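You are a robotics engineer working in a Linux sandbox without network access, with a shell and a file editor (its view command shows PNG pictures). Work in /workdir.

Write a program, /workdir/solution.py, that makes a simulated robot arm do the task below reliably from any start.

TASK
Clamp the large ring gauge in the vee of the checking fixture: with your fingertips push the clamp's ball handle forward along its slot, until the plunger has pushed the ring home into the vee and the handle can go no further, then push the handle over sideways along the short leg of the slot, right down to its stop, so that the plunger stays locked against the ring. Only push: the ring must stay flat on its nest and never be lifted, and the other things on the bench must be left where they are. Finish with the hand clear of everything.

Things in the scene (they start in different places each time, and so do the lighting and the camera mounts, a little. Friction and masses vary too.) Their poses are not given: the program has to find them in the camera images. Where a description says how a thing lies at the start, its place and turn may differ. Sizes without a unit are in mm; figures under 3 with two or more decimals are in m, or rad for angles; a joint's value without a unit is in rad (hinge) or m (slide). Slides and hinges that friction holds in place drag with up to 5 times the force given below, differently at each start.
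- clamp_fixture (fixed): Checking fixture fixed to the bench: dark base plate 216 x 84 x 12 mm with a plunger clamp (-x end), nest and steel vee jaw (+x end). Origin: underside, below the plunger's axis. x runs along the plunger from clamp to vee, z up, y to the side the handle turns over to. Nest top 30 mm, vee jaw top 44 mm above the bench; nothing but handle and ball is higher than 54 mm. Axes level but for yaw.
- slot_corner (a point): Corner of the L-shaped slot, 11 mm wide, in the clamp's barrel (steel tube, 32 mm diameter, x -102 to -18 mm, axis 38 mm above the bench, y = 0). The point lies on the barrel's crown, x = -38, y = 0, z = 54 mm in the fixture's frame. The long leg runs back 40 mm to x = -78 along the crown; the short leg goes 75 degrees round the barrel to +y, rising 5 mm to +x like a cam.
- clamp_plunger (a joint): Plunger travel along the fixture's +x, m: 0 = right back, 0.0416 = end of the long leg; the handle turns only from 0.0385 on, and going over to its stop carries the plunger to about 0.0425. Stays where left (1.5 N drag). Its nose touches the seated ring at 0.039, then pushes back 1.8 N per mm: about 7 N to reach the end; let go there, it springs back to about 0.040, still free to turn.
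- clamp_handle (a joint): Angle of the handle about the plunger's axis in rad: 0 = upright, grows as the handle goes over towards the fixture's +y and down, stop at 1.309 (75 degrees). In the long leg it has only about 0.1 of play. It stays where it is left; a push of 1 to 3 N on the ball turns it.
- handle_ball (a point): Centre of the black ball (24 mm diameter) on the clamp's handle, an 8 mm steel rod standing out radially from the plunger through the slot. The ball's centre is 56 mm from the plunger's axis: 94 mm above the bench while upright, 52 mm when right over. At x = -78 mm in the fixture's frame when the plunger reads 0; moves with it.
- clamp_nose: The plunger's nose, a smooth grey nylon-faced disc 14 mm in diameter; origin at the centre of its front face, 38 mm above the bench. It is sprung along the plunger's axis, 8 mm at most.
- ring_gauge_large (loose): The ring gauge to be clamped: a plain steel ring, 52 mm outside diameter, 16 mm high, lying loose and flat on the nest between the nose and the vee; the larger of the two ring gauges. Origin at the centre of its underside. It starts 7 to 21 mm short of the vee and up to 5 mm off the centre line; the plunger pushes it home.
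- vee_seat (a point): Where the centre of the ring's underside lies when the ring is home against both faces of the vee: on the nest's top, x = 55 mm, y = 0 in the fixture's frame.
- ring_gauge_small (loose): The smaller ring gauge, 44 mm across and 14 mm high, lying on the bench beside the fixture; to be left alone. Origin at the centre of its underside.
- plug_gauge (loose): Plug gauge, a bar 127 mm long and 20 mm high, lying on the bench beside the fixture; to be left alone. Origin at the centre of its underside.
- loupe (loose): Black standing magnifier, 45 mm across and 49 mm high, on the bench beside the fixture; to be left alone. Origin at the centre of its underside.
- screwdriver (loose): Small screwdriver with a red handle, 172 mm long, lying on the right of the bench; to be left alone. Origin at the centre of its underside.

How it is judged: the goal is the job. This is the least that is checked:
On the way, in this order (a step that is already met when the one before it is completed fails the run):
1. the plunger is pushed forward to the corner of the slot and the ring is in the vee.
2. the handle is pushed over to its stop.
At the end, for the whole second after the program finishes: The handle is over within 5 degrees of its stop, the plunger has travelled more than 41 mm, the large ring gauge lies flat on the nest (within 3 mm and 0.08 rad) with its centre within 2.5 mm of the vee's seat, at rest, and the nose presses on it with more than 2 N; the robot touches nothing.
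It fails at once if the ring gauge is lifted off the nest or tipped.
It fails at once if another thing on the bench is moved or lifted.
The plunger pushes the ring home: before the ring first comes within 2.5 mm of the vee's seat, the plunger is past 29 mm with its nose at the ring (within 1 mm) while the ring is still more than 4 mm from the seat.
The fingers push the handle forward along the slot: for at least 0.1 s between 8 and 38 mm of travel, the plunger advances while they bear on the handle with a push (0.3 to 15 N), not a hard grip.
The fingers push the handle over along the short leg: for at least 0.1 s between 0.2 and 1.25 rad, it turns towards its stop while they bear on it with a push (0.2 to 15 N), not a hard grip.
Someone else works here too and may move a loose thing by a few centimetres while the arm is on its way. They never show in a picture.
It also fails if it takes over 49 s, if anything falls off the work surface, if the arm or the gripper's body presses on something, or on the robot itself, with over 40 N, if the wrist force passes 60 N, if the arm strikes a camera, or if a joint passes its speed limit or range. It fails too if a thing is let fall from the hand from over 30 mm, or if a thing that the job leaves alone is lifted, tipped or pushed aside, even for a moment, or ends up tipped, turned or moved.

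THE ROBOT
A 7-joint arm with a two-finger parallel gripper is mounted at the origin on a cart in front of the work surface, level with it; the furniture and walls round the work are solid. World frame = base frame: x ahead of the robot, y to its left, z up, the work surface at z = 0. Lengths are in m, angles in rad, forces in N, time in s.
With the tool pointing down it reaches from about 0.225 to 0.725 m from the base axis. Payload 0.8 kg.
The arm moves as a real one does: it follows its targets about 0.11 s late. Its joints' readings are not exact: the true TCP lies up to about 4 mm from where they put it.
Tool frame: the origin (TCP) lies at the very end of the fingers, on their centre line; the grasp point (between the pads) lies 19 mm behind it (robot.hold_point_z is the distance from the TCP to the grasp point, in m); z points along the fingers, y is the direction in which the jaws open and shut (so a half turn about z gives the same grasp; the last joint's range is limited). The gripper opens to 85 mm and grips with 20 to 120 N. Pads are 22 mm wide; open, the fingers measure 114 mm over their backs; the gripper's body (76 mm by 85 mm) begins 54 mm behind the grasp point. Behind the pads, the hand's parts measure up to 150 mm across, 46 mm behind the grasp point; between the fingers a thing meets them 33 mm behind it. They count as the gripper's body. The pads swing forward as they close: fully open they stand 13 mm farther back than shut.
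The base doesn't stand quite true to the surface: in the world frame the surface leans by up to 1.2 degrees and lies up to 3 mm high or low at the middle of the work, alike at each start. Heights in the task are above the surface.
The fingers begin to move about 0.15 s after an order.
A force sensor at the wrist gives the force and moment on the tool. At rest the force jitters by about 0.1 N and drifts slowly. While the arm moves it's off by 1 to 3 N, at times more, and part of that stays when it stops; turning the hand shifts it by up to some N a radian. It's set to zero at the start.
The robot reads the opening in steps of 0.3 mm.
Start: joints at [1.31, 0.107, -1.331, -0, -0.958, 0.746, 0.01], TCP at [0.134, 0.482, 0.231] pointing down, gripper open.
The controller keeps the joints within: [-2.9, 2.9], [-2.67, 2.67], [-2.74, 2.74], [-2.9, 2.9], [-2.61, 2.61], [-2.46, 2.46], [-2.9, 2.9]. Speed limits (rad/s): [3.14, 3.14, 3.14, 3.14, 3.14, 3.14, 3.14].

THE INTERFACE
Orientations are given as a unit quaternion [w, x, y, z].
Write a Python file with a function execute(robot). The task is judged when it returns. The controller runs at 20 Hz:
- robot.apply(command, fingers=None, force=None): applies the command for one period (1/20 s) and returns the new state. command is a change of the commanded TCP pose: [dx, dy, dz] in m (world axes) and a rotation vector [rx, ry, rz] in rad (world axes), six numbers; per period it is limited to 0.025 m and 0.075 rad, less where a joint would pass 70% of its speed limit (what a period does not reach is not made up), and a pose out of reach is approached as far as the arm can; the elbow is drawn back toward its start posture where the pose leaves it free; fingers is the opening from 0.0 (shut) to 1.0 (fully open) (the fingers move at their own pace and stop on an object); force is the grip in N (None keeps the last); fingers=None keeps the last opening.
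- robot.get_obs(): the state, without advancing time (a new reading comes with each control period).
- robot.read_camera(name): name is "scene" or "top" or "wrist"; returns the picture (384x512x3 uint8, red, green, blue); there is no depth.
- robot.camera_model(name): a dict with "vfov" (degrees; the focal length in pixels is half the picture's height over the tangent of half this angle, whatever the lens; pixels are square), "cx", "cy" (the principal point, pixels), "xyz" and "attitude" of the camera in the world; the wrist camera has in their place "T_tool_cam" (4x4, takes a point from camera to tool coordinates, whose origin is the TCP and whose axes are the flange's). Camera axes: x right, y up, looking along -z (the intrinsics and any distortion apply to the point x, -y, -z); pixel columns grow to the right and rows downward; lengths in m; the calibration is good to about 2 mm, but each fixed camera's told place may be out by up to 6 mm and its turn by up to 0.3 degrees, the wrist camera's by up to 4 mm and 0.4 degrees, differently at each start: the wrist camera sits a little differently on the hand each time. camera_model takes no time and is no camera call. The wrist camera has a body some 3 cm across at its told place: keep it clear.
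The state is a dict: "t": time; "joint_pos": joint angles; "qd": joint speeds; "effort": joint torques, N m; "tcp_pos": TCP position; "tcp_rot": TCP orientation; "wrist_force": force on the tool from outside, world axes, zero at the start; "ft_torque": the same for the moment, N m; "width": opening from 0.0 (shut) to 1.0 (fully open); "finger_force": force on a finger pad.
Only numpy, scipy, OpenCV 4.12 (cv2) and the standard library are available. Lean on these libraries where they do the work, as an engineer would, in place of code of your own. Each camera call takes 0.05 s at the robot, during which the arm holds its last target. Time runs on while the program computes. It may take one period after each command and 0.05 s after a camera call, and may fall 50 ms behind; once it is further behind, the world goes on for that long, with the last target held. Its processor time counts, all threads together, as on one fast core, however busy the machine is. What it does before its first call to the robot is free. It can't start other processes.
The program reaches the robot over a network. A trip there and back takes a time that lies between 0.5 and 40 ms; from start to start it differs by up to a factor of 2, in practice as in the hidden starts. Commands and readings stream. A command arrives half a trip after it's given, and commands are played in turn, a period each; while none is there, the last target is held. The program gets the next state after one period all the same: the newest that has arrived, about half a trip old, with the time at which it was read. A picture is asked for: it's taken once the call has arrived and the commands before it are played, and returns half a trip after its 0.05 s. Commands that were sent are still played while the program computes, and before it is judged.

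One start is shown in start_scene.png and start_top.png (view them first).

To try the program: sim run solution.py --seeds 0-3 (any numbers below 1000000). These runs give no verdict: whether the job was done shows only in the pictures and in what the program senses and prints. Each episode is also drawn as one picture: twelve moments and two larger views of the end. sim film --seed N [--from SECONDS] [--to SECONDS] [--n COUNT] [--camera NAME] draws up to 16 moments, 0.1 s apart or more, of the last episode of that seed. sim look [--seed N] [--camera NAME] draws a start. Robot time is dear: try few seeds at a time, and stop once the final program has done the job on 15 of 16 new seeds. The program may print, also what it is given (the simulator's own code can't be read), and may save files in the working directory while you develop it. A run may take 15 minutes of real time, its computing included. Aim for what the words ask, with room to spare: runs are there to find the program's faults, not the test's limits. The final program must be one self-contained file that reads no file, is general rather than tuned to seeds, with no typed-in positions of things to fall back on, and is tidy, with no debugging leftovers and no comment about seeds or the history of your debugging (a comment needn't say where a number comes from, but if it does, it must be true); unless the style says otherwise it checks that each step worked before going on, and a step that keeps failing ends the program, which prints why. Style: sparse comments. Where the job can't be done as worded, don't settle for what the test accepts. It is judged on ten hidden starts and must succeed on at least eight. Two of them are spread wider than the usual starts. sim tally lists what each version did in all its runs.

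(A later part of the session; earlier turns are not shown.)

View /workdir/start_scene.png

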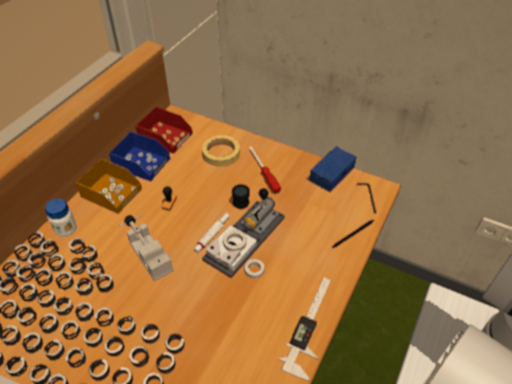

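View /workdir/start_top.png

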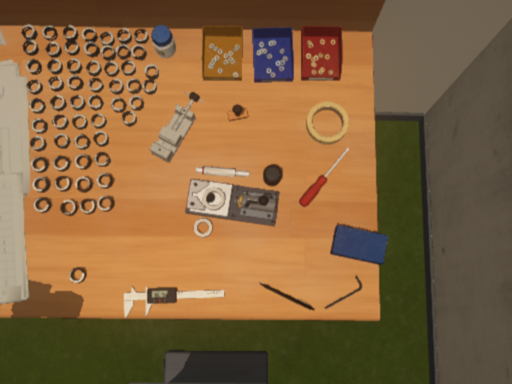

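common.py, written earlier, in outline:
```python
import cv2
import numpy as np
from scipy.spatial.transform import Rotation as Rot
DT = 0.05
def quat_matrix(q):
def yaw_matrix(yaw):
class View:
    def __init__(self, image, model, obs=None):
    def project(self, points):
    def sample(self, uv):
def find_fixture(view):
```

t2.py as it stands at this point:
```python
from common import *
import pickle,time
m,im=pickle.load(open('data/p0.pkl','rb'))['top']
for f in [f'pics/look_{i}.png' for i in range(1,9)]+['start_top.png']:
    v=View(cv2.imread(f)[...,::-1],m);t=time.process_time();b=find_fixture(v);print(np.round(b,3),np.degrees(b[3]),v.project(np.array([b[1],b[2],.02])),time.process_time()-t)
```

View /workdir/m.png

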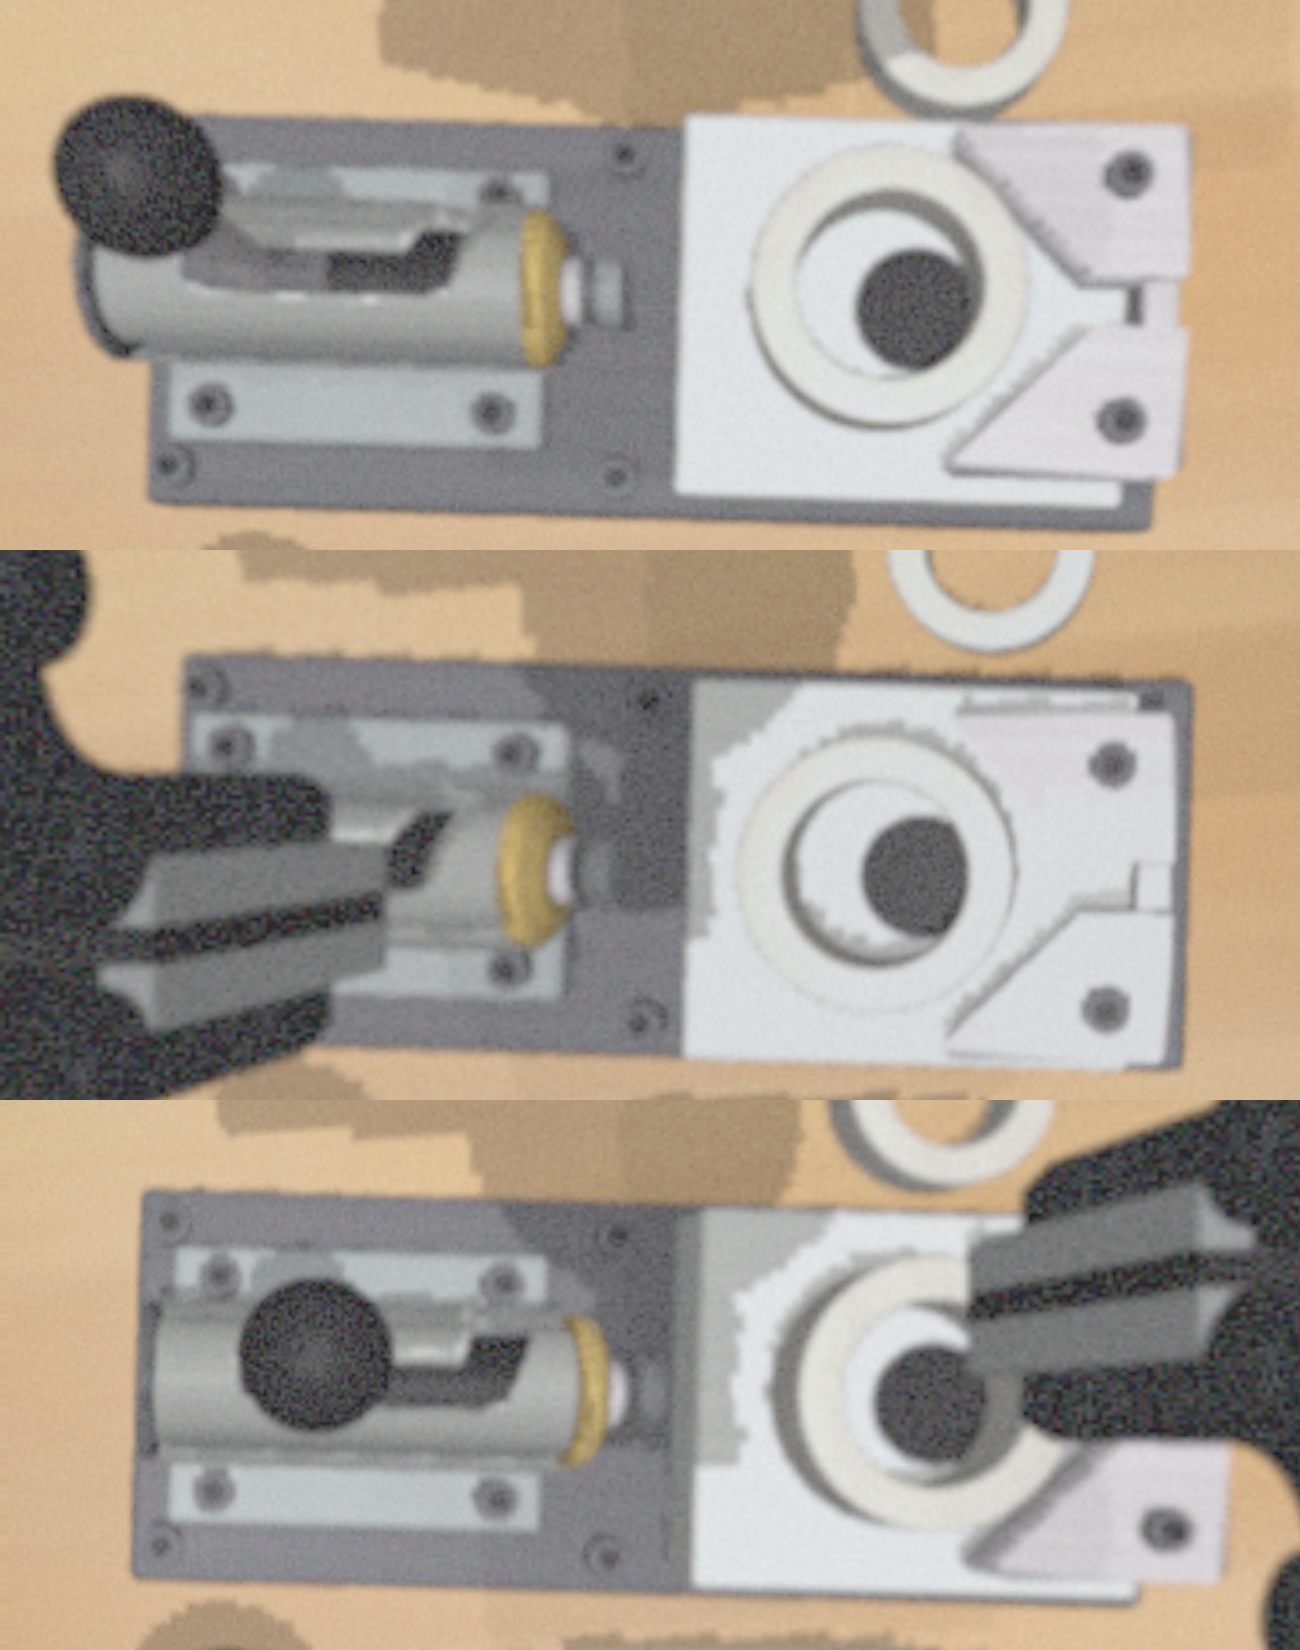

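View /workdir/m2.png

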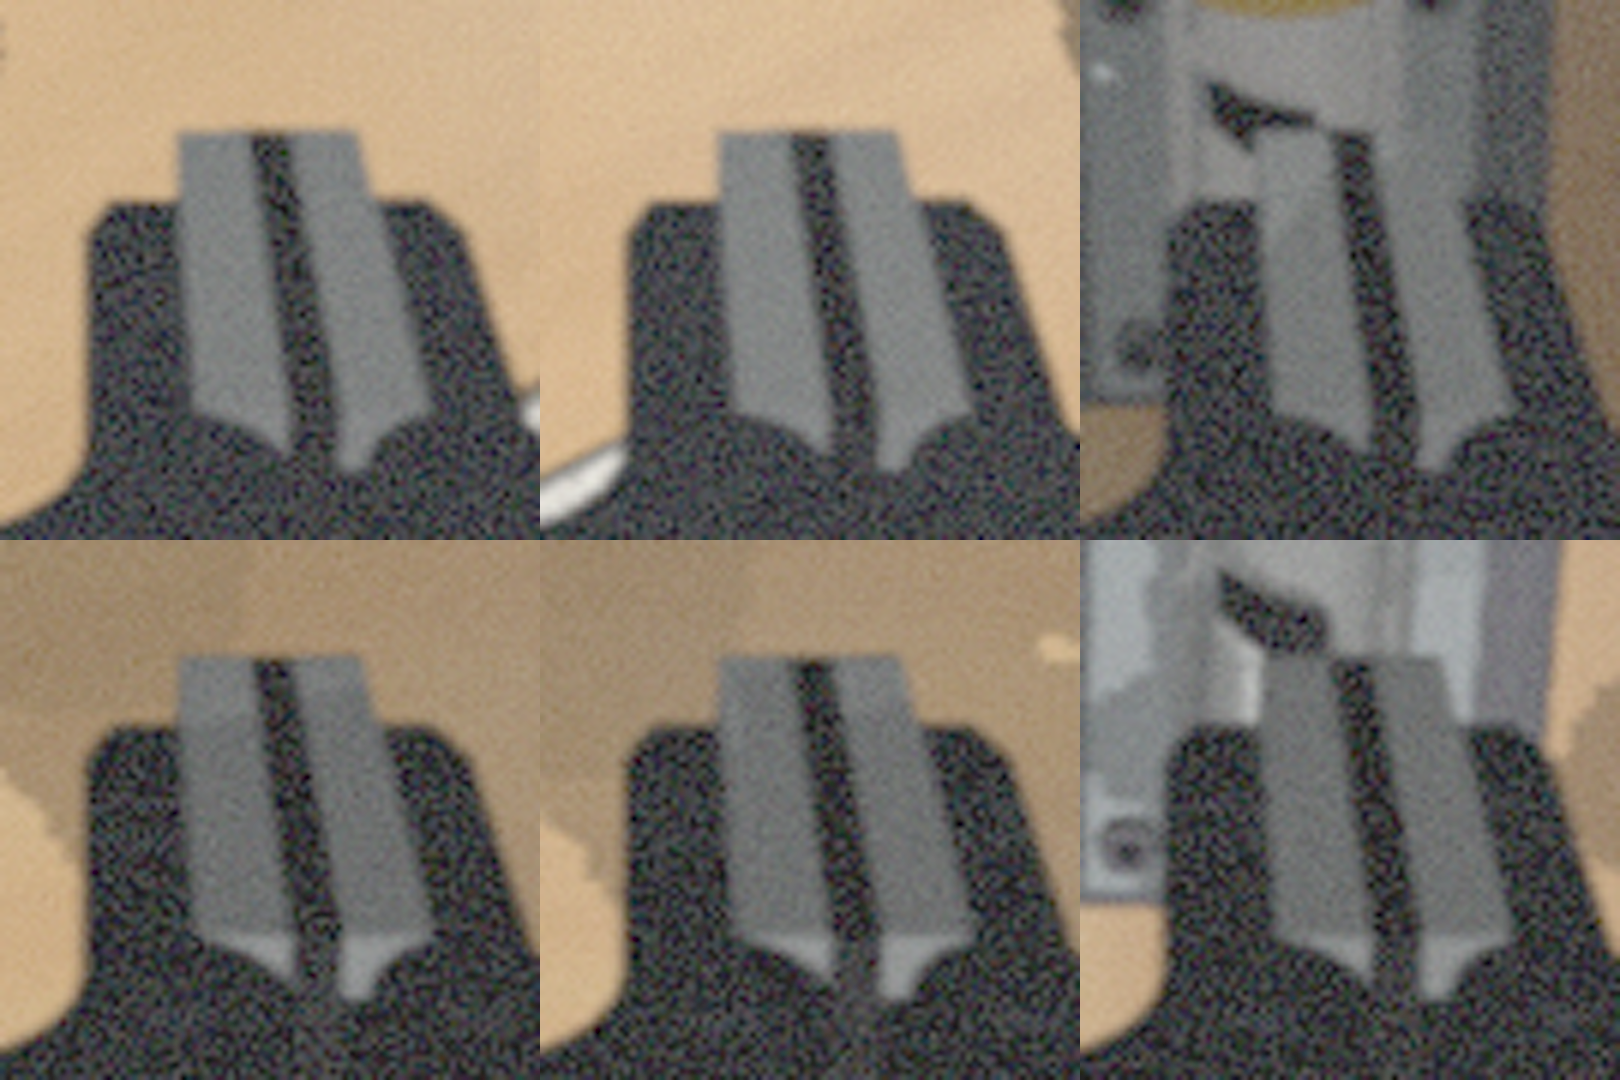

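```bash
cd /workdir; cat > cal.py <<'E'
from common import *
import pickle,glob
from scipy.optimize import least_squares
# blob bundle adjustment
names=['jaw','fl1','fl2','pl1','pl2']
G0=np.array([[91,24,45],[-92,24,18],[-30,24,18],[-101,35,13],[-5,35,13]])/1e3
def pts(G): return np.concatenate([G,G*[1,-1,1]])
Ds=[pickle.load(open(f,'rb')) for f in sorted(glob.glob('data/p1*'))]
out=[]
for D in Ds:
  for k in (1,2,3,4):
    im=D['shots'][k][0]
    out.append((255*(im/180).clip(0,1)**0.6).astype('u1')[...,::-1])
cv2.imwrite('m.png',np.vstack([np.hstack([cv2.resize(o[70:250,0:450] if i%2 else o[70:250,60:510],None,fx=2,fy=2,interpolation=cv2.INTER_CUBIC) for i,o in enumerate(out[j:j+2])]) for j in (0,4)]))
E
cat > vis.py <<'E'
from common import *
from scipy.optimize import minimize
MM=1e-3
def channels(image):
    rgb=cv2.GaussianBlur(image.astype(np.float32),(0,0),0.7)
    return np.dstack([np.log(rgb.mean(-1)+15), 2*(rgb[...,0]-rgb[...,2])/(rgb[...,0]+15)])
def line(a,b,n,ch):
    a,b=np.array(a,float),np.array(b,float); k=max(3,int(np.linalg.norm(b-a)/2))
    return np.c_[np.linspace(a,b,k)*MM,np.tile(n,(k,1)),np.full(k,ch)]
def circle(c,r,k,ch=0):
    a=np.arange(k)*2*np.pi/k; n=np.c_[np.cos(a),np.sin(a),0*a]
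    return np.c_[(np.array(c)+r*n)*MM,n,np.full(k,ch)]
G=dict(x0=-108,x1=108,nx=6,ny=38,jx=102,jy=33,sx=91,sy=24,sz=45,sr=4.3,f1=-92,f2=-30,fy=24,fz=18,fr=4.3,w=42)
def model(cam,g):
    cx,cy=cam[:2]/MM; e=[]
    for s in (1,-1):
        facing=s*cy>42
        e.append(line((-104,g['w']*s,0 if facing else 12),(104 if s*cy>0 else 0,g['w']*s,0 if facing else 12),(0,s,0),1))
        if s*cy<0: e.append(line((10,g['ny']*s,30),(55,g['ny']*s,30),(0,s,0),1))
        e.append(circle((g['sx'],g['sy']*s,g['sz']),g['sr'],14))
        if s*cy>-30:
            for x in (g['f1'],g['f2']): e.append(circle((x,g['fy']*s,g['fz']),g['fr'],14))
            e.append(line((g['x0'],22*s,12),(g['x0'],40*s,12),(-1,0,0),1))
        if cx<60: e.append(line((g['jx'],8*s,44),(g['jx'],30*s,44),(1,0,0),1))
    e.append(line((g['nx'],-35,30),(g['nx'],35,30),(1,0,0),0))
    return np.concatenate(e)
def contrast(view,P,N,ch,d):
    uv=view.project(np.stack([P+d*N,P-d*N])).astype(np.float32)
    s=cv2.remap(view.ch,uv.reshape(-1,P.shape[-2],2),None,cv2.INTER_LINEAR,borderMode=cv2.BORDER_REPLICATE).reshape(*uv.shape)
    x=s[0]-s[1]; x=np.where(ch>0,x[...,1],x[...,0])
    return x/(abs(x)+0.3)
def score(view,E,poses,d):
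    R=Rot.from_euler('z',poses[:,3]).as_matrix().transpose(0,2,1)
    return contrast(view,E[:,:3]@R+poses[:,None,:3],E[:,3:6]@R,E[:,6],d).mean(-1)
def grid(c,half,n):
    return c+np.stack(np.meshgrid(*[np.linspace(-h,h,k) if k>1 else [0] for h,k in zip(half,n)]),-1).reshape(-1,len(c))
def fit(view,pose,g,coarse=True):
    cam=(view.p-pose[:3])@yaw_matrix(pose[3]); E=model(cam,g)
    if coarse:
        c=grid(pose,(.018,.018,0,.1),(19,19,1,11)); pose=c[score(view,E,c,.002).argmax()]
    for h,d in ((2,1.5),(1,1),(1,1),(.5,1),(.25,1),(.12,1)):
        c=grid(pose,np.array((.001,.001,.003,.01))*h,(5,5,5,5)); s=score(view,E,c,d*MM); pose=c[s.argmax()]
    return pose,s.max(),E
def draw(view,E,pose,k=3):
    im=cv2.resize((255*(view.image/200).clip(0,1)**0.6).astype('u1')[...,::-1],None,fx=k,fy=k,interpolation=cv2.INTER_CUBIC)
    for uv,c in zip(view.project(E[:,:3]@yaw_matrix(pose[3]).T+pose[:3]),E[:,6]): cv2.circle(im,tuple(int(x) for x in np.round((uv+.5)*k-.5)),1,(0,255,0) if c else (0,0,255),-1)
    return im
if __name__=='__main__':
    import pickle,glob
    V=[]
    for f in sorted(glob.glob('data/p1*')):
        D=pickle.load(open(f,'rb'));b=D['coarse']
        for k in range(5):
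            v=View(*D['shots'][k]);v.ch=channels(v.image);V.append([v,fit(v,np.array([b[1],b[2],0,b[3]]),G)[0]])
    def tot(g): return np.mean([score(v,model((v.p-p[:3])@yaw_matrix(p[3]),g),p[None],MM)[0] for v,p in V])
    for it in range(8):
        for k in G:
            if k in('x0','x1','w'): continue
            c=G[k]+np.linspace(-4,4,17)*(1 if it<3 else .3); G[k]=round(float(c[np.argmax([tot({**G,k:x}) for x in c])]),2)
        for e in V: e[1]=fit(e[0],e[1],G,False)[0]
        print(tot(G),G)
    ims=[]
    for v,p in V:
        p,s,E=fit(v,p,G,False);print((p[:3]*1e3).round(1),np.degrees(p[3]).round(2),s.round(3))
        a=np.arange(24)*np.pi/12;c=np.array([-.078,0,.094]);cam=(v.p-p[:3])@yaw_matrix(p[3]);w=c-cam;w/=np.linalg.norm(w);e1=np.cross(w,[1,0,0]);e1/=np.linalg.norm(e1);e2=np.cross(w,e1)
        B=np.c_[c+.012*(np.outer(np.cos(a),e1)+np.outer(np.sin(a),e2)),np.zeros((24,4))]
        ims.append(draw(v,np.r_[E,circle((55,0,30),12,24),B],p,2)[60:660])
    cv2.imwrite('m.png',np.vstack([np.hstack([ims[i],ims[i+5]]) for i in (1,2,4)]))
E
python3 vis.py
```

View /workdir/m.png

```text
0.6169737 {'x0': -108, 'x1': 108, 'nx': 6.0, 'ny': 38.5, 'jx': 103.5, 'jy': 29.0, 'sx': 90.5, 'sy': 23.5, 'sz': 45.0, 'sr': 4.3, 'f1': -92.0, 'f2': -32.5, 'fy': 22.0, 'fz': 19.0, 'fr': 4.3, 'w': 42}
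0.61942255 {'x0': -108, 'x1': 108, 'nx': 6.0, 'ny': 38.5, 'jx': 104.0, 'jy': 25.0, 'sx': 91.0, 'sy': 23.5, 'sz': 45.0, 'sr': 4.3, 'f1': -92.0, 'f2': -33.0, 'fy': 22.0, 'fz': 19.5, 'fr': 4.3, 'w': 42}
0.62006086 {'x0': -108, 'x1': 108, 'nx': 6.0, 'ny': 38.5, 'jx': 104.0, 'jy': 21.0, 'sx': 91.5, 'sy': 23.5, 'sz': 44.5, 'sr': 4.3, 'f1': -92.0, 'f2': -32.5, 'fy': 22.0, 'fz': 20.0, 'fr': 4.3, 'w': 42}
0.62114716 {'x0': -108, 'x1': 108, 'nx': 6.0, 'ny': 38.65, 'jx': 104.15, 'jy': 19.8, 'sx': 91.5, 'sy': 23.5, 'sz': 44.65, 'sr': 4.3, 'f1': -91.7, 'f2': -32.65, 'fy': 22.15, 'fz': 20.45, 'fr': 4.15, 'w': 42}
0.6215787 {'x0': -108, 'x1': 108, 'nx': 6.0, 'ny': 38.65, 'jx': 104.3, 'jy': 18.6, 'sx': 91.5, 'sy': 23.5, 'sz': 44.95, 'sr': 4.3, 'f1': -91.4, 'f2': -32.5, 'fy': 22.15, 'fz': 20.9, 'fr': 4.15, 'w': 42}
0.62198246 {'x0': -108, 'x1': 108, 'nx': 6.15, 'ny': 38.65, 'jx': 104.45, 'jy': 17.4, 'sx': 91.5, 'sy': 23.5, 'sz': 44.95, 'sr': 4.3, 'f1': -91.4, 'f2': -32.5, 'fy': 22.15, 'fz': 20.9, 'fr': 4.15, 'w': 42}
0.6222688 {'x0': -108, 'x1': 108, 'nx': 6.15, 'ny': 38.65, 'jx': 104.6, 'jy': 16.2, 'sx': 91.65, 'sy': 23.5, 'sz': 45.1, 'sr': 4.3, 'f1': -91.4, 'f2': -32.35, 'fy': 22.15, 'fz': 20.9, 'fr': 4.15, 'w': 42}
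0.62257624 {'x0': -108, 'x1': 108, 'nx': 6.3, 'ny': 38.65, 'jx': 104.6, 'jy': 15.0, 'sx': 91.65, 'sy': 23.5, 'sz': 45.1, 'sr': 4.3, 'f1': -91.25, 'f2': -32.35, 'fy': 22.15, 'fz': 20.9, 'fr': 4.15, 'w': 42}
[503.9 -66.6  -6.7] 61.9 0.625
[503.1 -66.9  -5.2] 61.9 0.659
[503.8 -67.   -3.7] 61.86 0.662
[507.1 -71.3  -4. ] 61.86 0.544
[507.5 -62.7  -3.9] 62.01 0.567
[528.9 -29.1  -6.2] 82.42 0.647
[528.4 -29.1  -4.3] 82.42 0.679
[529.1 -28.8  -3.2] 82.39 0.687
[532.5 -29.2  -4.3] 82.14 0.56
[528.3 -24.6  -3.2] 82.54 0.596
```

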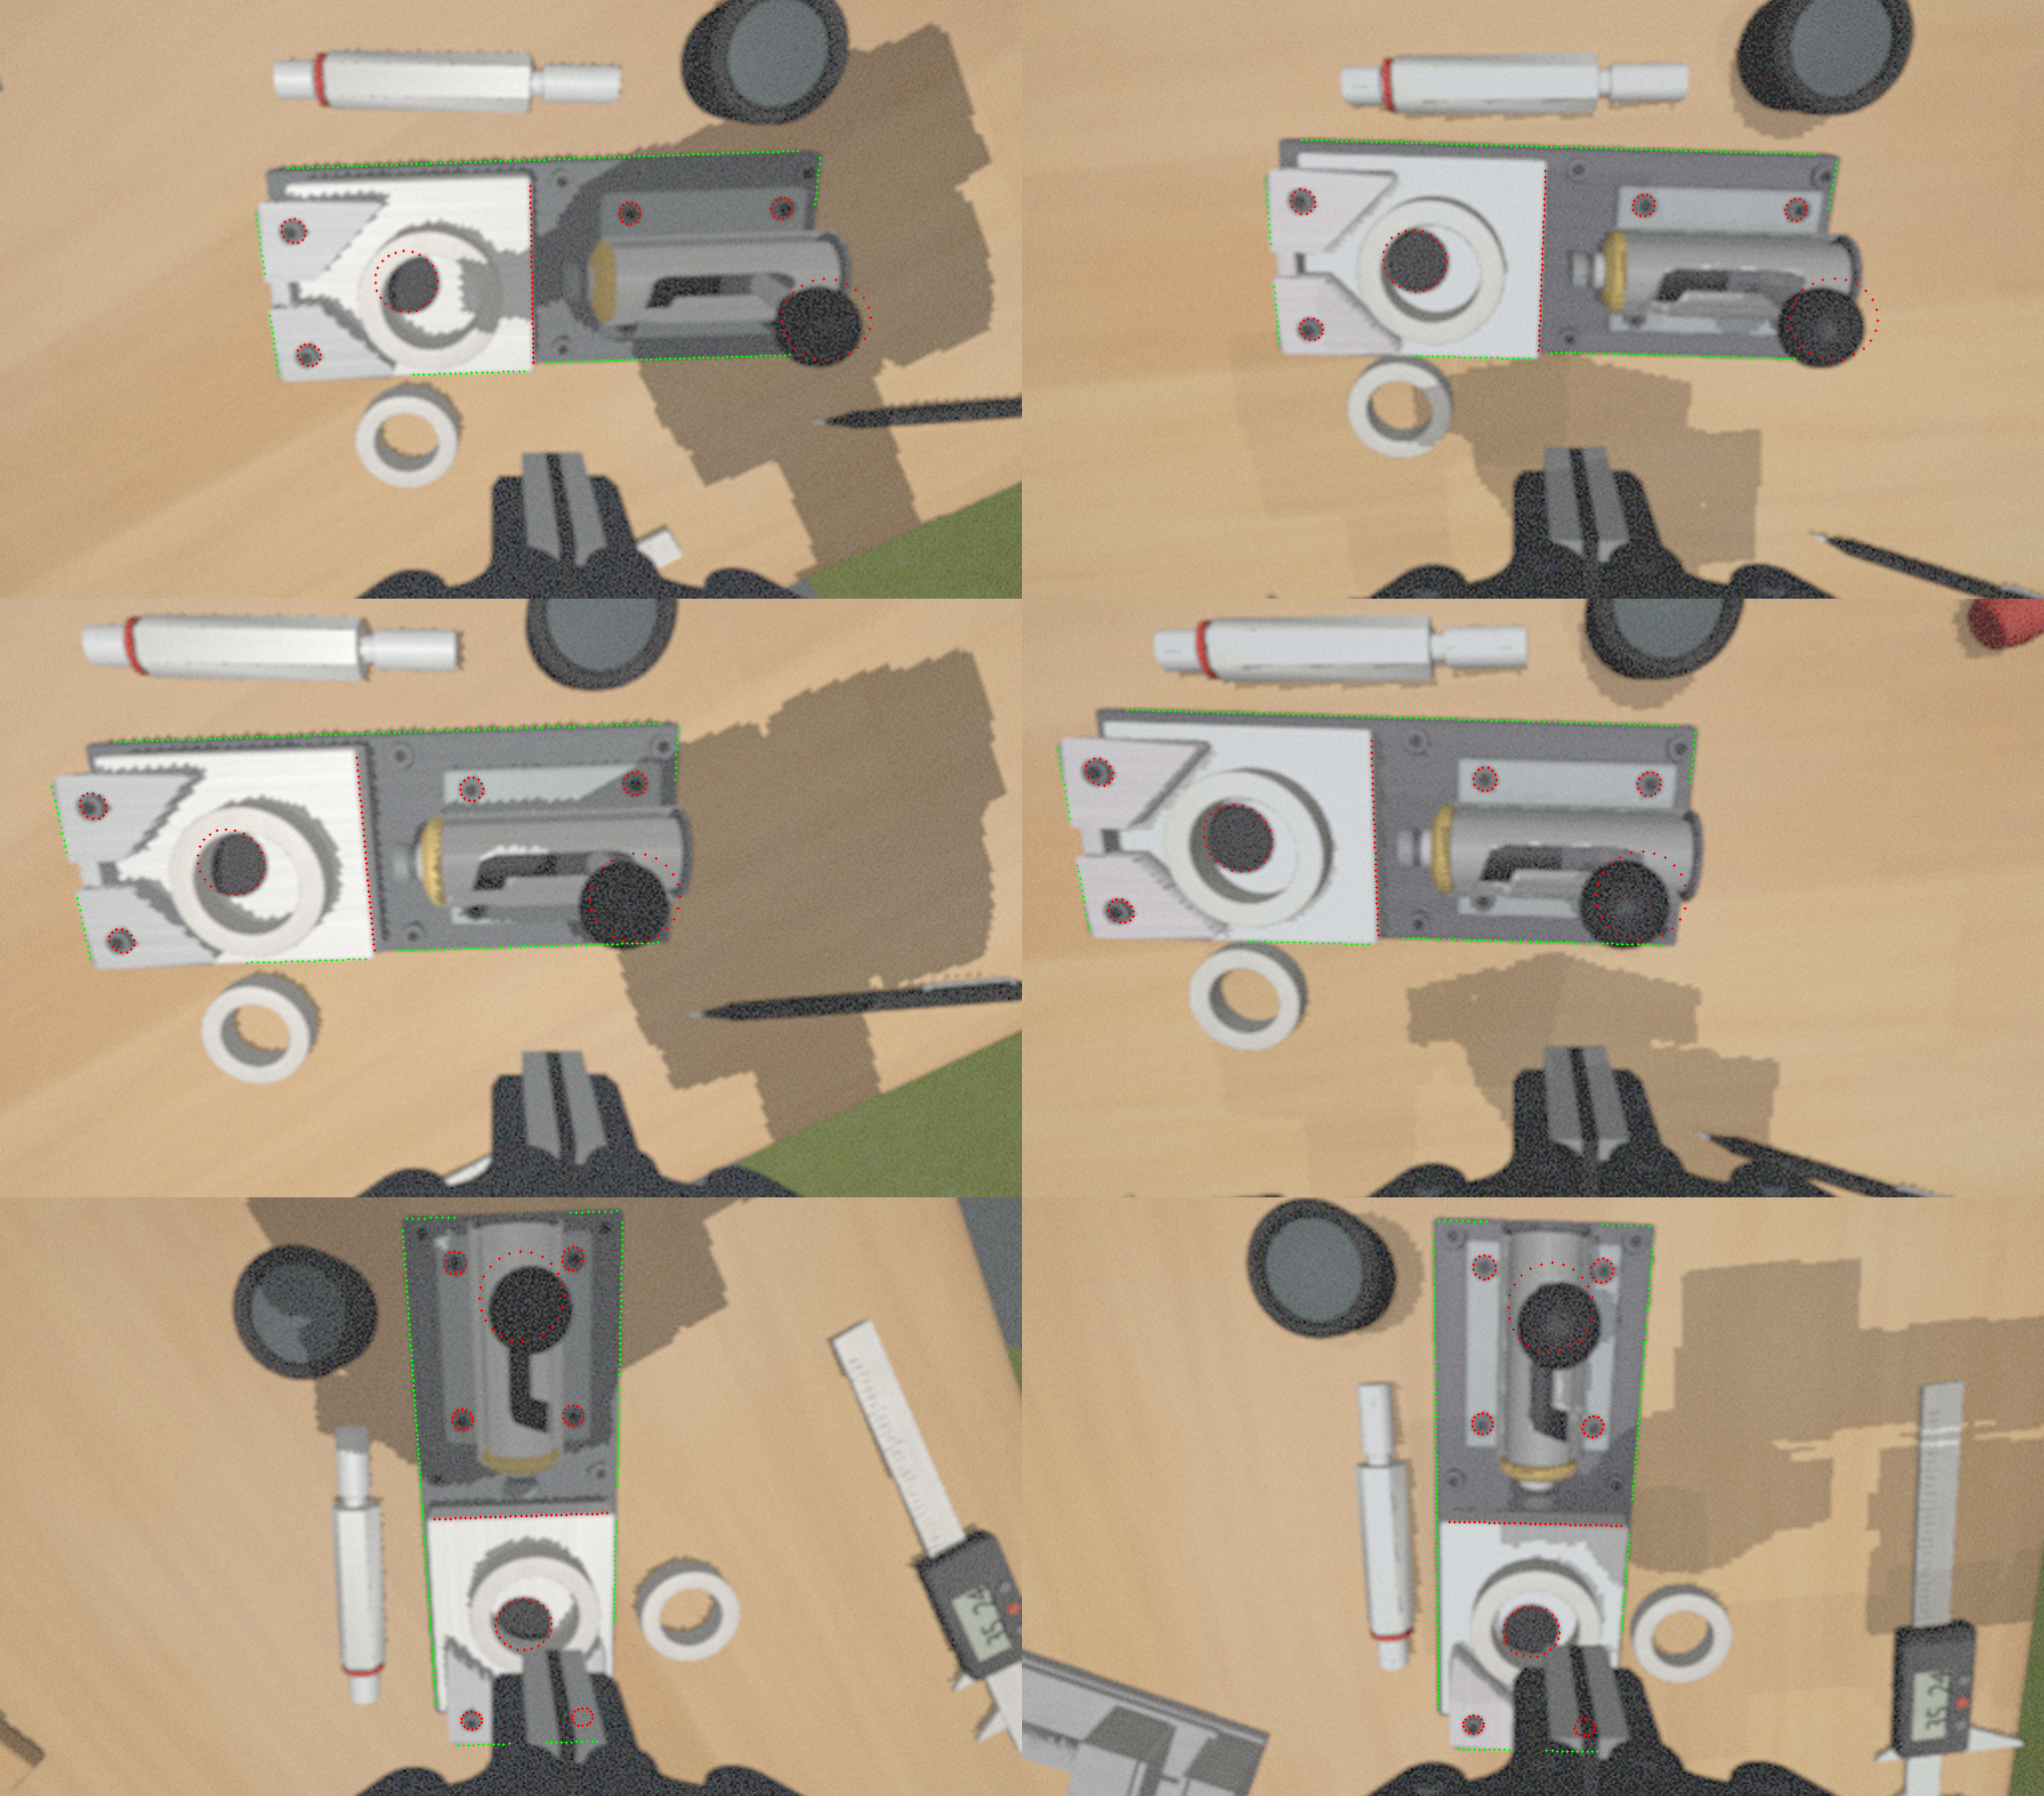

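```bash
cd /workdir; cat > solution.py <<'E'
"""Clamp the large ring gauge: push the ball handle along its slot, then over to its stop."""
import cv2
import numpy as np
from scipy.spatial.transform import Rotation as Rot

DT = 0.05
MM = 1e-3
TRIES = 3

# Fixture frame.
AXIS_Z = 38 * MM
HANDLE_LENGTH = 56 * MM
BALL_RADIUS = 12 * MM
BALL_X = -78 * MM
CORNER_TRAVEL = 40 * MM
END_TRAVEL = 41.6 * MM
LOCKED_TRAVEL = 42.5 * MM
STOP_ANGLE = 1.309
SEAT = np.array([55, 0]) * MM
CLEAR_Z = 135 * MM

PAD_HALF = 11 * MM
ALONG, ACROSS = 0.0, -np.pi / 2  # yaw of the tool's x axis in the fixture's frame
FRONT_VIEW = (np.array([0, 20, 145]) * MM, ACROSS)
SIDE_VIEW = (np.array([-10, 105, 165]) * MM, ALONG)

BRIGHT, WARM = 0, 1


class StepFailed(Exception):
    pass


def quat_matrix(q):
    return Rot.from_quat(q, scalar_first=True).as_matrix()


def yaw_matrix(yaw):
    return Rot.from_euler("z", yaw).as_matrix()


def unit(v):
    return v / np.linalg.norm(v, axis=-1, keepdims=True)


def grid(centre, half, counts):
    axes = [np.linspace(-h, h, n) for h, n in zip(half, counts)]
    return centre + np.stack(np.meshgrid(*axes), -1).reshape(-1, len(axes))


def to_world(pose, point):
    return pose[:3] + point @ yaw_matrix(pose[3]).T


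def to_local(pose, point):
    return (point - pose[:3]) @ yaw_matrix(pose[3])


def ball_centre(travel, angle):
    return np.stack([BALL_X + travel, HANDLE_LENGTH * np.sin(angle), AXIS_Z + HANDLE_LENGTH * np.cos(angle)], -1)


class View:
    """A picture, with its camera's attitude and place in some frame."""

    def __init__(self, image, model, attitude, place):
        self.rgb = cv2.GaussianBlur(image.astype(np.float32), (0, 0), 0.7)
        red, blue = self.rgb[..., 0], self.rgb[..., 2]
        self.channels = np.dstack([np.log(self.rgb.mean(-1) + 15), 2 * (red - blue) / (red + 15)])
        self.focal = image.shape[0] / 2 / np.tan(np.radians(model["vfov"]) / 2)
        self.centre = np.array([model["cx"], model["cy"]])
        self.attitude, self.place = attitude, np.asarray(place)

    def project(self, points):
        q = (points - self.place) @ self.attitude
        return self.centre + self.focal * q[..., :2] * [1, -1] / -q[..., 2:]

    def sample(self, image, points):
        pixels = self.project(points).astype(np.float32)
        return cv2.remap(image, pixels, None, cv2.INTER_LINEAR, borderMode=cv2.BORDER_REPLICATE)

    def edge_score(self, points, normals, channel, reach=MM, knee=0.3):
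        """For each row of edge points, how well the picture rises along their normals, -1 to 1."""
        rise = self.sample(self.channels, points + reach * normals) - self.sample(self.channels, points - reach * normals)
        rise = np.where(channel == WARM, rise[..., WARM], rise[..., BRIGHT])
        return (rise / (abs(rise) + knee)).mean(-1)


def edge_line(start, end, normal, channel, spacing=2):
    """Rows of (point, normal, channel) along a line given in mm."""
    n = max(3, int(np.linalg.norm(np.subtract(end, start)) / spacing))
    return np.c_[np.linspace(start, end, n) * MM, np.tile(normal, (n, 1)), np.full(n, channel)]


def edge_circle(centre, radius, n, sign=1):
    """The same for a level circle, brighter outside (sign 1) or inside (sign -1)."""
    a = np.linspace(0, 2 * np.pi, n, endpoint=False)
    outward = np.c_[np.cos(a), np.sin(a), np.zeros(n)]
    return np.c_[(centre + radius * outward) * MM, sign * outward, np.full(n, BRIGHT)]


def fixture_edges(camera):
    """Outline and screw heads of the fixture that show from a camera at this place in its frame."""
    edges = [edge_line((6, -35, 30), (6, 35, 30), (1, 0, 0), BRIGHT)]
    for side in (1, -1):
        out = side * camera[1] / MM
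        z, x_end = (0 if out > 42 else 12), (104 if out > 0 else 0)
        edges.append(edge_line((-104, 41.5 * side, z), (x_end, 41.5 * side, z), (0, side, 0), WARM))
        edges.append(edge_line((103.5, 8 * side, 44), (103.5, 30 * side, 44), (1, 0, 0), WARM))
        edges.append(edge_circle((90.7, 23.3 * side, 45), 4.3, 14))
        if out < 0:
            edges.append(edge_line((10, 38.2 * side, 30), (55, 38.2 * side, 30), (0, side, 0), WARM))
        else:
            edges.append(edge_line((-107.3, 22 * side, 12), (-107.3, 40 * side, 12), (-1, 0, 0), WARM))
            edges += [edge_circle((x, 22 * side, 21), 4.2, 14) for x in (-90.3, -32)]
    return np.concatenate(edges)


def fingertip_edges():
    """Seam, ends and shoulders of the shut fingers as the wrist camera sees them, in the tool's frame."""
    edges = [edge_line((11, -6, 0), (11, 6, 0), (0, 0, 1), channel, 1) for channel in (BRIGHT, WARM)]
    for side in (1, -1):
        edges.append(edge_line((11, 1.4 * side, -2), (11, 1.4 * side, -22), (0, side, 0), BRIGHT))
        edges.append(edge_line((11, 7.5 * side, -10.3), (11, 10.5 * side, -10.3), (0, 0, 1), BRIGHT, 0.5))
    return np.concatenate(edges)


def spot_fixture(view):
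    """Rough pose (x, y, z, yaw) from above: a grey oblong on the wood, one half bright, one dark."""
    step = 4 * MM
    xs, ys = np.arange(0.1, 0.9, step), np.arange(-0.6, 0.6, step)
    rgb = view.sample(view.rgb, np.stack(np.broadcast_arrays(xs[:, None], ys[None, :], 0.02), -1))
    brightness = np.log(rgb.mean(-1) + 10)
    saturation = np.ptp(rgb, axis=-1) / (rgb.max(-1) + 10)
    warmth = (rgb[..., 0] - rgb[..., 2]) / (rgb.max(-1) + 10)
    u, v = np.mgrid[-34:35, -34:35] * step

    def mean(image, mask):
        return cv2.filter2D(image, -1, (mask / mask.sum()).astype(np.float32))

    best_score, best_pose = 0.0, None
    for yaw in np.radians(np.arange(0, 360, 6)):
        x, y = u * np.cos(yaw) + v * np.sin(yaw), v * np.cos(yaw) - u * np.sin(yaw)
        plate = (abs(x) < 0.108) & (abs(y) < 0.042)
        rim = (abs(x) < 0.124) & (abs(y) < 0.058) & ~plate
        nest, clamp = plate & (x > 0.01) & (abs(y) < 0.036), plate & (x < 0.01)
        greyness = mean(warmth, rim) - np.maximum(mean(saturation, nest), mean(saturation, clamp))
        score = np.maximum(greyness, 0) * (mean(brightness, nest) - mean(brightness, clamp))
        i, j = np.unravel_index(score.argmax(), score.shape)
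        if score[i, j] > best_score:
            best_score, best_pose = score[i, j], np.array([xs[i], ys[j], 0.0, yaw])
    return best_pose, best_score


def fit_fixture(view, pose):
    edges = fixture_edges(to_local(pose, view.place))

    def best(poses, reach):
        turns = yaw_matrix(poses[:, 3]).transpose(0, 2, 1)
        scores = view.edge_score(edges[:, :3] @ turns + poses[:, None, :3], edges[:, 3:6] @ turns, edges[:, 6], reach)
        return poses[scores.argmax()], scores.max()

    pose, score = best(grid(pose, (0.02, 0.02, 0, 0.12), (19, 19, 1, 11)), 2 * MM)
    for size in (2, 1.5, 1, 0.5, 0.25):
        pose, score = best(grid(pose, size * np.array([MM, MM, 3 * MM, 0.01]), (5, 5, 5, 5)), max(size, 1) * MM)
    return pose, score


def fit_handle(view, pose):
    """Plunger travel and handle angle from the outline of the ball."""
    a = np.linspace(0, 2 * np.pi, 36, endpoint=False)[:, None]

    def best(states):
        centres = to_world(pose, ball_centre(*states.T))[:, None]
        ray = unit(centres - view.place)
        across = unit(np.cross(ray, view.attitude[:, 1]))
        outward = np.cos(a) * across + np.sin(a) * np.cross(ray, across)
        scores = view.edge_score(centres + BALL_RADIUS * outward, outward, BRIGHT)
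        return states[scores.argmax()], scores.max()

    state, _ = best(grid(np.array([0.021, 0.65]), (0.027, 0.86), (55, 87)))
    return best(grid(state, (MM, 0.03), (11, 13)))


def fit_ring(view, pose):
    """Place of the ring on the nest from the two rims of its top face."""
    edges = np.r_[edge_circle((0, 0, 46), 25.7, 60, -1), edge_circle((0, 0, 46), 17, 48)]
    places = grid(np.array([0.042, 0, 0]), (0.022, 0.015, 0), (67, 45, 1))
    normals = edges[:, 3:6] @ yaw_matrix(pose[3]).T
    scores = view.edge_score(to_world(pose, places[:, None] + edges[:, :3]), normals, BRIGHT, knee=0.1)
    return places[scores.argmax(), :2], scores.max()


def fit_mount(image, model):
    """The wrist camera's mount, shifted so that the fingertips fall where they are seen."""
    mount = np.array(model["T_tool_cam"])
    view = View(image, model, mount[:3, :3], mount[:3, 3])
    edges = fingertip_edges()
    ray = unit(np.array([PAD_HALF, 0, 0]) - view.place)
    across = unit(np.cross(ray, [0, 1, 0]))
    shifts = grid(np.zeros(2), (10 * MM, 10 * MM), (81, 81)) @ [across, np.cross(ray, across)]
    scores = view.edge_score(edges[:, :3] - shifts[:, None], edges[:, 3:6] * (1 + abs(edges[:, 5:6])), edges[:, 6], 0.6 * MM)
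    mount[:3, 3] += shifts[scores.argmax()]
    return mount, scores.max()


class Arm:
    def __init__(self, robot):
        self.robot = robot
        self.obs = robot.get_obs()
        self.sync()

    def sync(self):
        self.place, self.attitude = np.array(self.obs["tcp_pos"]), quat_matrix(self.obs["tcp_rot"])

    def step(self, place, attitude=None):
        attitude = self.attitude if attitude is None else attitude
        turn = Rot.from_matrix(attitude @ self.attitude.T).as_rotvec()
        self.obs = self.robot.apply(np.r_[place - self.place, turn], fingers=0.0, force=30)
        self.place, self.attitude = place, attitude

    def move(self, place, attitude=None, speed=0.2):
        start, start_attitude = self.place, self.attitude
        turn = np.zeros(3) if attitude is None else Rot.from_matrix(attitude @ start_attitude.T).as_rotvec()
        duration = 1.5 * max(np.linalg.norm(place - start) / speed, np.linalg.norm(turn) / 1.2, 0.3)
        for t in np.linspace(0, 1, int(duration / DT) + 2)[1:]:
            share = t * t * (3 - 2 * t)
            self.step(start + share * (place - start), Rot.from_rotvec(share * turn).as_matrix() @ start_attitude)

    def rest(self, duration):
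        """Hold still; returns the wrist force at the end."""
        forces = []
        for _ in range(round(duration / DT)):
            self.step(self.place)
            forces.append(self.obs["wrist_force"])
        return np.mean(forces[-3:], axis=0)


class Job:
    def __init__(self, robot):
        self.robot = robot
        self.arm = Arm(robot)
        self.pose = self.mount = None
        self.travel = self.angle = self.ring = None

    def go(self, point, yaw=None, speed=0.2):
        attitude = None if yaw is None else yaw_matrix(self.pose[3] + yaw) @ np.diag([1.0, -1.0, -1.0])
        self.arm.move(to_world(self.pose, np.asarray(point)), attitude, speed)

    def tip(self):
        return to_local(self.pose, self.arm.obs["tcp_pos"])

    def withdraw(self, back):
        point = to_local(self.pose, self.arm.place) + back
        self.go(point)
        self.go([point[0], point[1], CLEAR_Z])

    def find_fixture(self):
        model = self.robot.camera_model("top")
        for _ in range(TRIES):
            view = View(self.robot.read_camera("top"), model, quat_matrix(model["attitude"]), model["xyz"])
            self.pose, score = spot_fixture(view)
            print("spot", self.pose, score)
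            if score > 0.04:
                return
        raise StepFailed("the fixture does not show in the top camera")

    def look(self, point, yaw):
        """Measure handle and ring with the wrist camera; returns the fixture's pose in that picture."""
        model = self.robot.camera_model("wrist")
        for shift in ([0, 0, 0], [-0.02, 0, 0.01], [0.015, 0.015, 0.02]):
            self.go(point + shift, yaw)
            self.arm.rest(0.45)
            image = self.robot.read_camera("wrist")
            obs = self.robot.get_obs()
            if self.mount is None:
                mount, score = fit_mount(image, model)
                print("mount", ((mount - model["T_tool_cam"])[:3, 3] / MM).round(1), score)
                if score < 0.3:
                    continue
                self.mount = mount
            tool = quat_matrix(obs["tcp_rot"])
            view = View(image, model, tool @ self.mount[:3, :3], obs["tcp_pos"] + tool @ self.mount[:3, 3])
            pose, fixture_score = fit_fixture(view, self.pose)
            (self.travel, self.angle), ball_score = fit_handle(view, pose)
            self.ring, ring_score = fit_ring(view, pose)
            print(f"t {obs['t']:.1f}", (pose / MM).round(1), self.state(), np.round([fixture_score, ball_score, ring_score], 2))
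            if fixture_score > 0.35 and ball_score > 0.3 and ring_score > 0.1:
                return pose
        raise StepFailed("the wrist camera cannot make out fingertips, fixture, ball and ring")

    def state(self):
        return (f"plunger {self.travel / MM:.1f} mm, handle {np.degrees(self.angle):.0f} deg, "
                f"ring {np.linalg.norm(self.ring - SEAT) / MM:.1f} mm from its seat")

    def push_forward(self):
        y = np.clip(HANDLE_LENGTH * np.sin(self.angle), -2 * MM, 2 * MM)
        z = AXIS_Z + HANDLE_LENGTH - 10 * MM

        def path(travel):
            return np.array([BALL_X + travel - BALL_RADIUS - PAD_HALF, y, z])

        travel = self.travel - 8 * MM
        self.go([*path(travel)[:2], CLEAR_Z], ALONG)
        self.go(path(travel), speed=0.12)
        zero = self.arm.rest(0.4)
        ahead = yaw_matrix(self.pose[3])[:, 0]
        while travel < END_TRAVEL + 10 * MM:
            force = (zero - self.arm.obs["wrist_force"]) @ ahead
            if force > 15:
                break
            travel += DT * (0.015 if travel < 34 * MM else 0.004)
            self.arm.step(to_world(self.pose, path(travel)))
        self.arm.rest(0.3)
        self.withdraw([-8 * MM, 0, 0])

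    def push_over(self):
        def tangent(angle):
            return np.array([0, np.cos(angle), -np.sin(angle)])

        def path(angle):
            # The leading edge of the pads follows the ball: side faces bear first, end faces last.
            share = np.clip(angle / STOP_ANGLE, 0, 1)
            centre = ball_centre(CORNER_TRAVEL + share * (LOCKED_TRAVEL - CORNER_TRAVEL), angle)
            radial = np.array([0, np.sin(angle), np.cos(angle)])
            edge = centre - BALL_RADIUS * tangent(angle) + (-4 + 9 * share) * MM * radial
            return edge - [0, PAD_HALF, 0]

        angle = min(self.angle, 1.1) - 0.15
        self.go([*path(angle)[:2], CLEAR_Z], ACROSS)
        self.go(path(angle), speed=0.12)
        zero = self.arm.rest(0.4)
        while angle < STOP_ANGLE + 0.2:
            force = (zero - self.arm.obs["wrist_force"]) @ yaw_matrix(self.pose[3]) @ tangent(angle)
            if force > 15:
                break
            angle += DT * (0.35 if angle < STOP_ANGLE - 0.12 else 0.07)
            self.arm.step(to_world(self.pose, path(angle)))
        self.arm.rest(0.3)
        self.withdraw(-6 * MM * tangent(angle))

    def run(self):
        self.find_fixture()
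        self.go(*FRONT_VIEW, speed=0.3)
        self.arm.rest(0.4)
        self.arm.sync()
        self.pose = self.look(*FRONT_VIEW)
        self.push_forward()
        self.look(*FRONT_VIEW)
        self.push_over()
        self.look(*SIDE_VIEW)


def execute(robot):
    try:
        Job(robot).run()
    except StepFailed as reason:
        print("Stopped:", reason)
E
cat > wrap.py <<'E'

import pickle as _p, time as _t
_execute=execute
class _Rec:
    def __init__(s,r): s.r=r; s.log=[]; s.shots=[]
    def get_obs(s): return s.r.get_obs()
    def camera_model(s,n): return s.r.camera_model(n)
    def apply(s,c,**k):
        o=s.r.apply(c,**k); s.log.append((np.array(c),o,_J[0].arm.place if _J else None)); return o
    def read_camera(s,n):
        im=s.r.read_camera(n); s.shots.append((n,im,s.r.camera_model(n),s.r.get_obs())); return im
_J=[]
_init=Job.__init__
def _i(s,r): _init(s,r); _J[:]=[s]
Job.__init__=_i
def execute(robot):
    r=_Rec(robot)
    try: _execute(r)
    finally:
        p=_J[0].pose; name=f'r_{int(p[0]*1e3)}_{int(p[1]*1e3)}_{int(_t.time())%100000}'; print(name)
        _p.dump(dict(log=r.log,shots=r.shots,pose=p,mount=_J[0].mount),open(f'/workdir/data/{name}.pkl','wb'))
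E
cat > t5.py <<'E'
from solution import *
import pickle,glob,time
for f in sorted(glob.glob('data/p1*')):
    D=pickle.load(open(f,'rb')); im,m=D['top']; t=time.process_time()
    p0,s=spot_fixture(View(im,m,quat_matrix(m['attitude']),m['xyz'])); print(p0,s,time.process_time()-t)
    for im,m,o in D['shots']:
        t=time.process_time()
        M,s=fit_mount(im,m); T=quat_matrix(o['tcp_rot']); v=View(im,m,T@M[:3,:3],o['tcp_pos']+T@M[:3,3])
        p,fs=fit_fixture(v,p0); h,hs=fit_handle(v,p); r,rs=fit_ring(v,p)
        print(((M-m['T_tool_cam'])[:3,3]*1e3).round(1),round(s,2),(p*1e3).round(1),round(fs,2),(h*1e3).round(1),round(hs,2),(r*1e3).round(1),round(rs,2),round(time.process_time()-t,2))
m=pickle.load(open('data/p0.pkl','rb'))['top'][0]
for f in [f'pics/look_{i}.png' for i in range(1,9)]+['start_top.png']:
    print(spot_fixture(View(cv2.imread(f)[...,::-1],m,quat_matrix(m['attitude']),m['xyz'])))
E
python3 t5.py
```

```text
[ 0.508      -0.064       0.          1.04719755] 0.29965863 1.519009547
[ 3.9 -3.   2.2] 0.68 [ 509.5  -66.    -5.6 1079.9] 0.63 [ 3. 40.] 0.64 [44.7  5.5] 0.35 1.01
[ 3.9 -3.   2.2] 0.67 [ 508.7  -66.2   -4.9 1079.9] 0.66 [ 2.8 40. ] 0.7 [44.   5.5] 0.32 0.81
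[ 3.9 -3.   2.2] 0.67 [ 509.   -66.8   -3.4 1078.9] 0.66 [ 3.6 35. ] 0.71 [44.   5.5] 0.43 0.83
[ 3.  -2.7  1.7] 0.38 [ 5.0740e+02 -6.4900e+01 -8.0000e-01  1.0787e+03] 0.59 [ 12.8 125. ] 0.22 [42.   5.5] 0.19 0.91
[ 3.9 -3.   2.2] 0.56 [ 508.   -68.1   -3.8 1081.2] 0.57 [ 4.2 40. ] 0.7 [44.7  4.8] 0.26 0.82
[ 0.524      -0.028       0.          1.46607657] 0.18786004 1.3415021529999995
[ 2.8 -3.   1.6] 0.63 [ 532.6  -26.2   -4.1 1438.3] 0.65 [ 4.4 45. ] 0.68 [46.   1.4] 0.34 0.9
[ 2.8 -3.2  1.7] 0.63 [ 532.3  -25.9   -3.  1438.3] 0.68 [ 4.4 45. ] 0.75 [46.   1.4] 0.38 0.83
[ 2.8 -3.   1.6] 0.63 [ 532.6  -26.5   -2.2 1438.3] 0.69 [ 5.2 45. ] 0.73 [46.   1.4] 0.51 0.89
[ 3.  -3.   1.8] 0.43 [ 5.3000e+02 -2.3700e+01 -1.1000e+00  1.4383e+03] 0.61 [  6.6 110. ] 0.28 [45.3  1.4] 0.4 0.72
[ 3.  -3.2  1.8] 0.52 [ 531.2  -28.6   -1.5 1439.6] 0.61 [ 5.6 45. ] 0.73 [44.7  0.7] 0.25 0.99
(array([ 0.508     , -0.064     ,  0.        ,  1.04719755]), np.float32(0.29949203))
(array([ 0.556     , -0.004     ,  0.        ,  1.98967535]), np.float32(0.2811016))
(array([ 0.52      , -0.04      ,  0.        ,  1.15191731]), np.float32(0.28095))
(array([ 0.576     , -0.092     ,  0.        ,  1.67551608]), np.float32(0.31133482))
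(array([0.488     , 0.012     , 0.        , 1.15191731]), np.float32(0.22840397))
(array([ 0.504     , -0.052     ,  0.        ,  1.36135682]), np.float32(0.2792703))
(array([ 0.556     , -0.004     ,  0.        ,  1.36135682]), np.float32(0.1800295))
(array([0.496     , 0.076     , 0.        , 1.25663706]), np.float32(0.3452828))
(array([ 0.6       , -0.044     ,  0.        ,  1.36135682]), np.float32(0.16608949))
```

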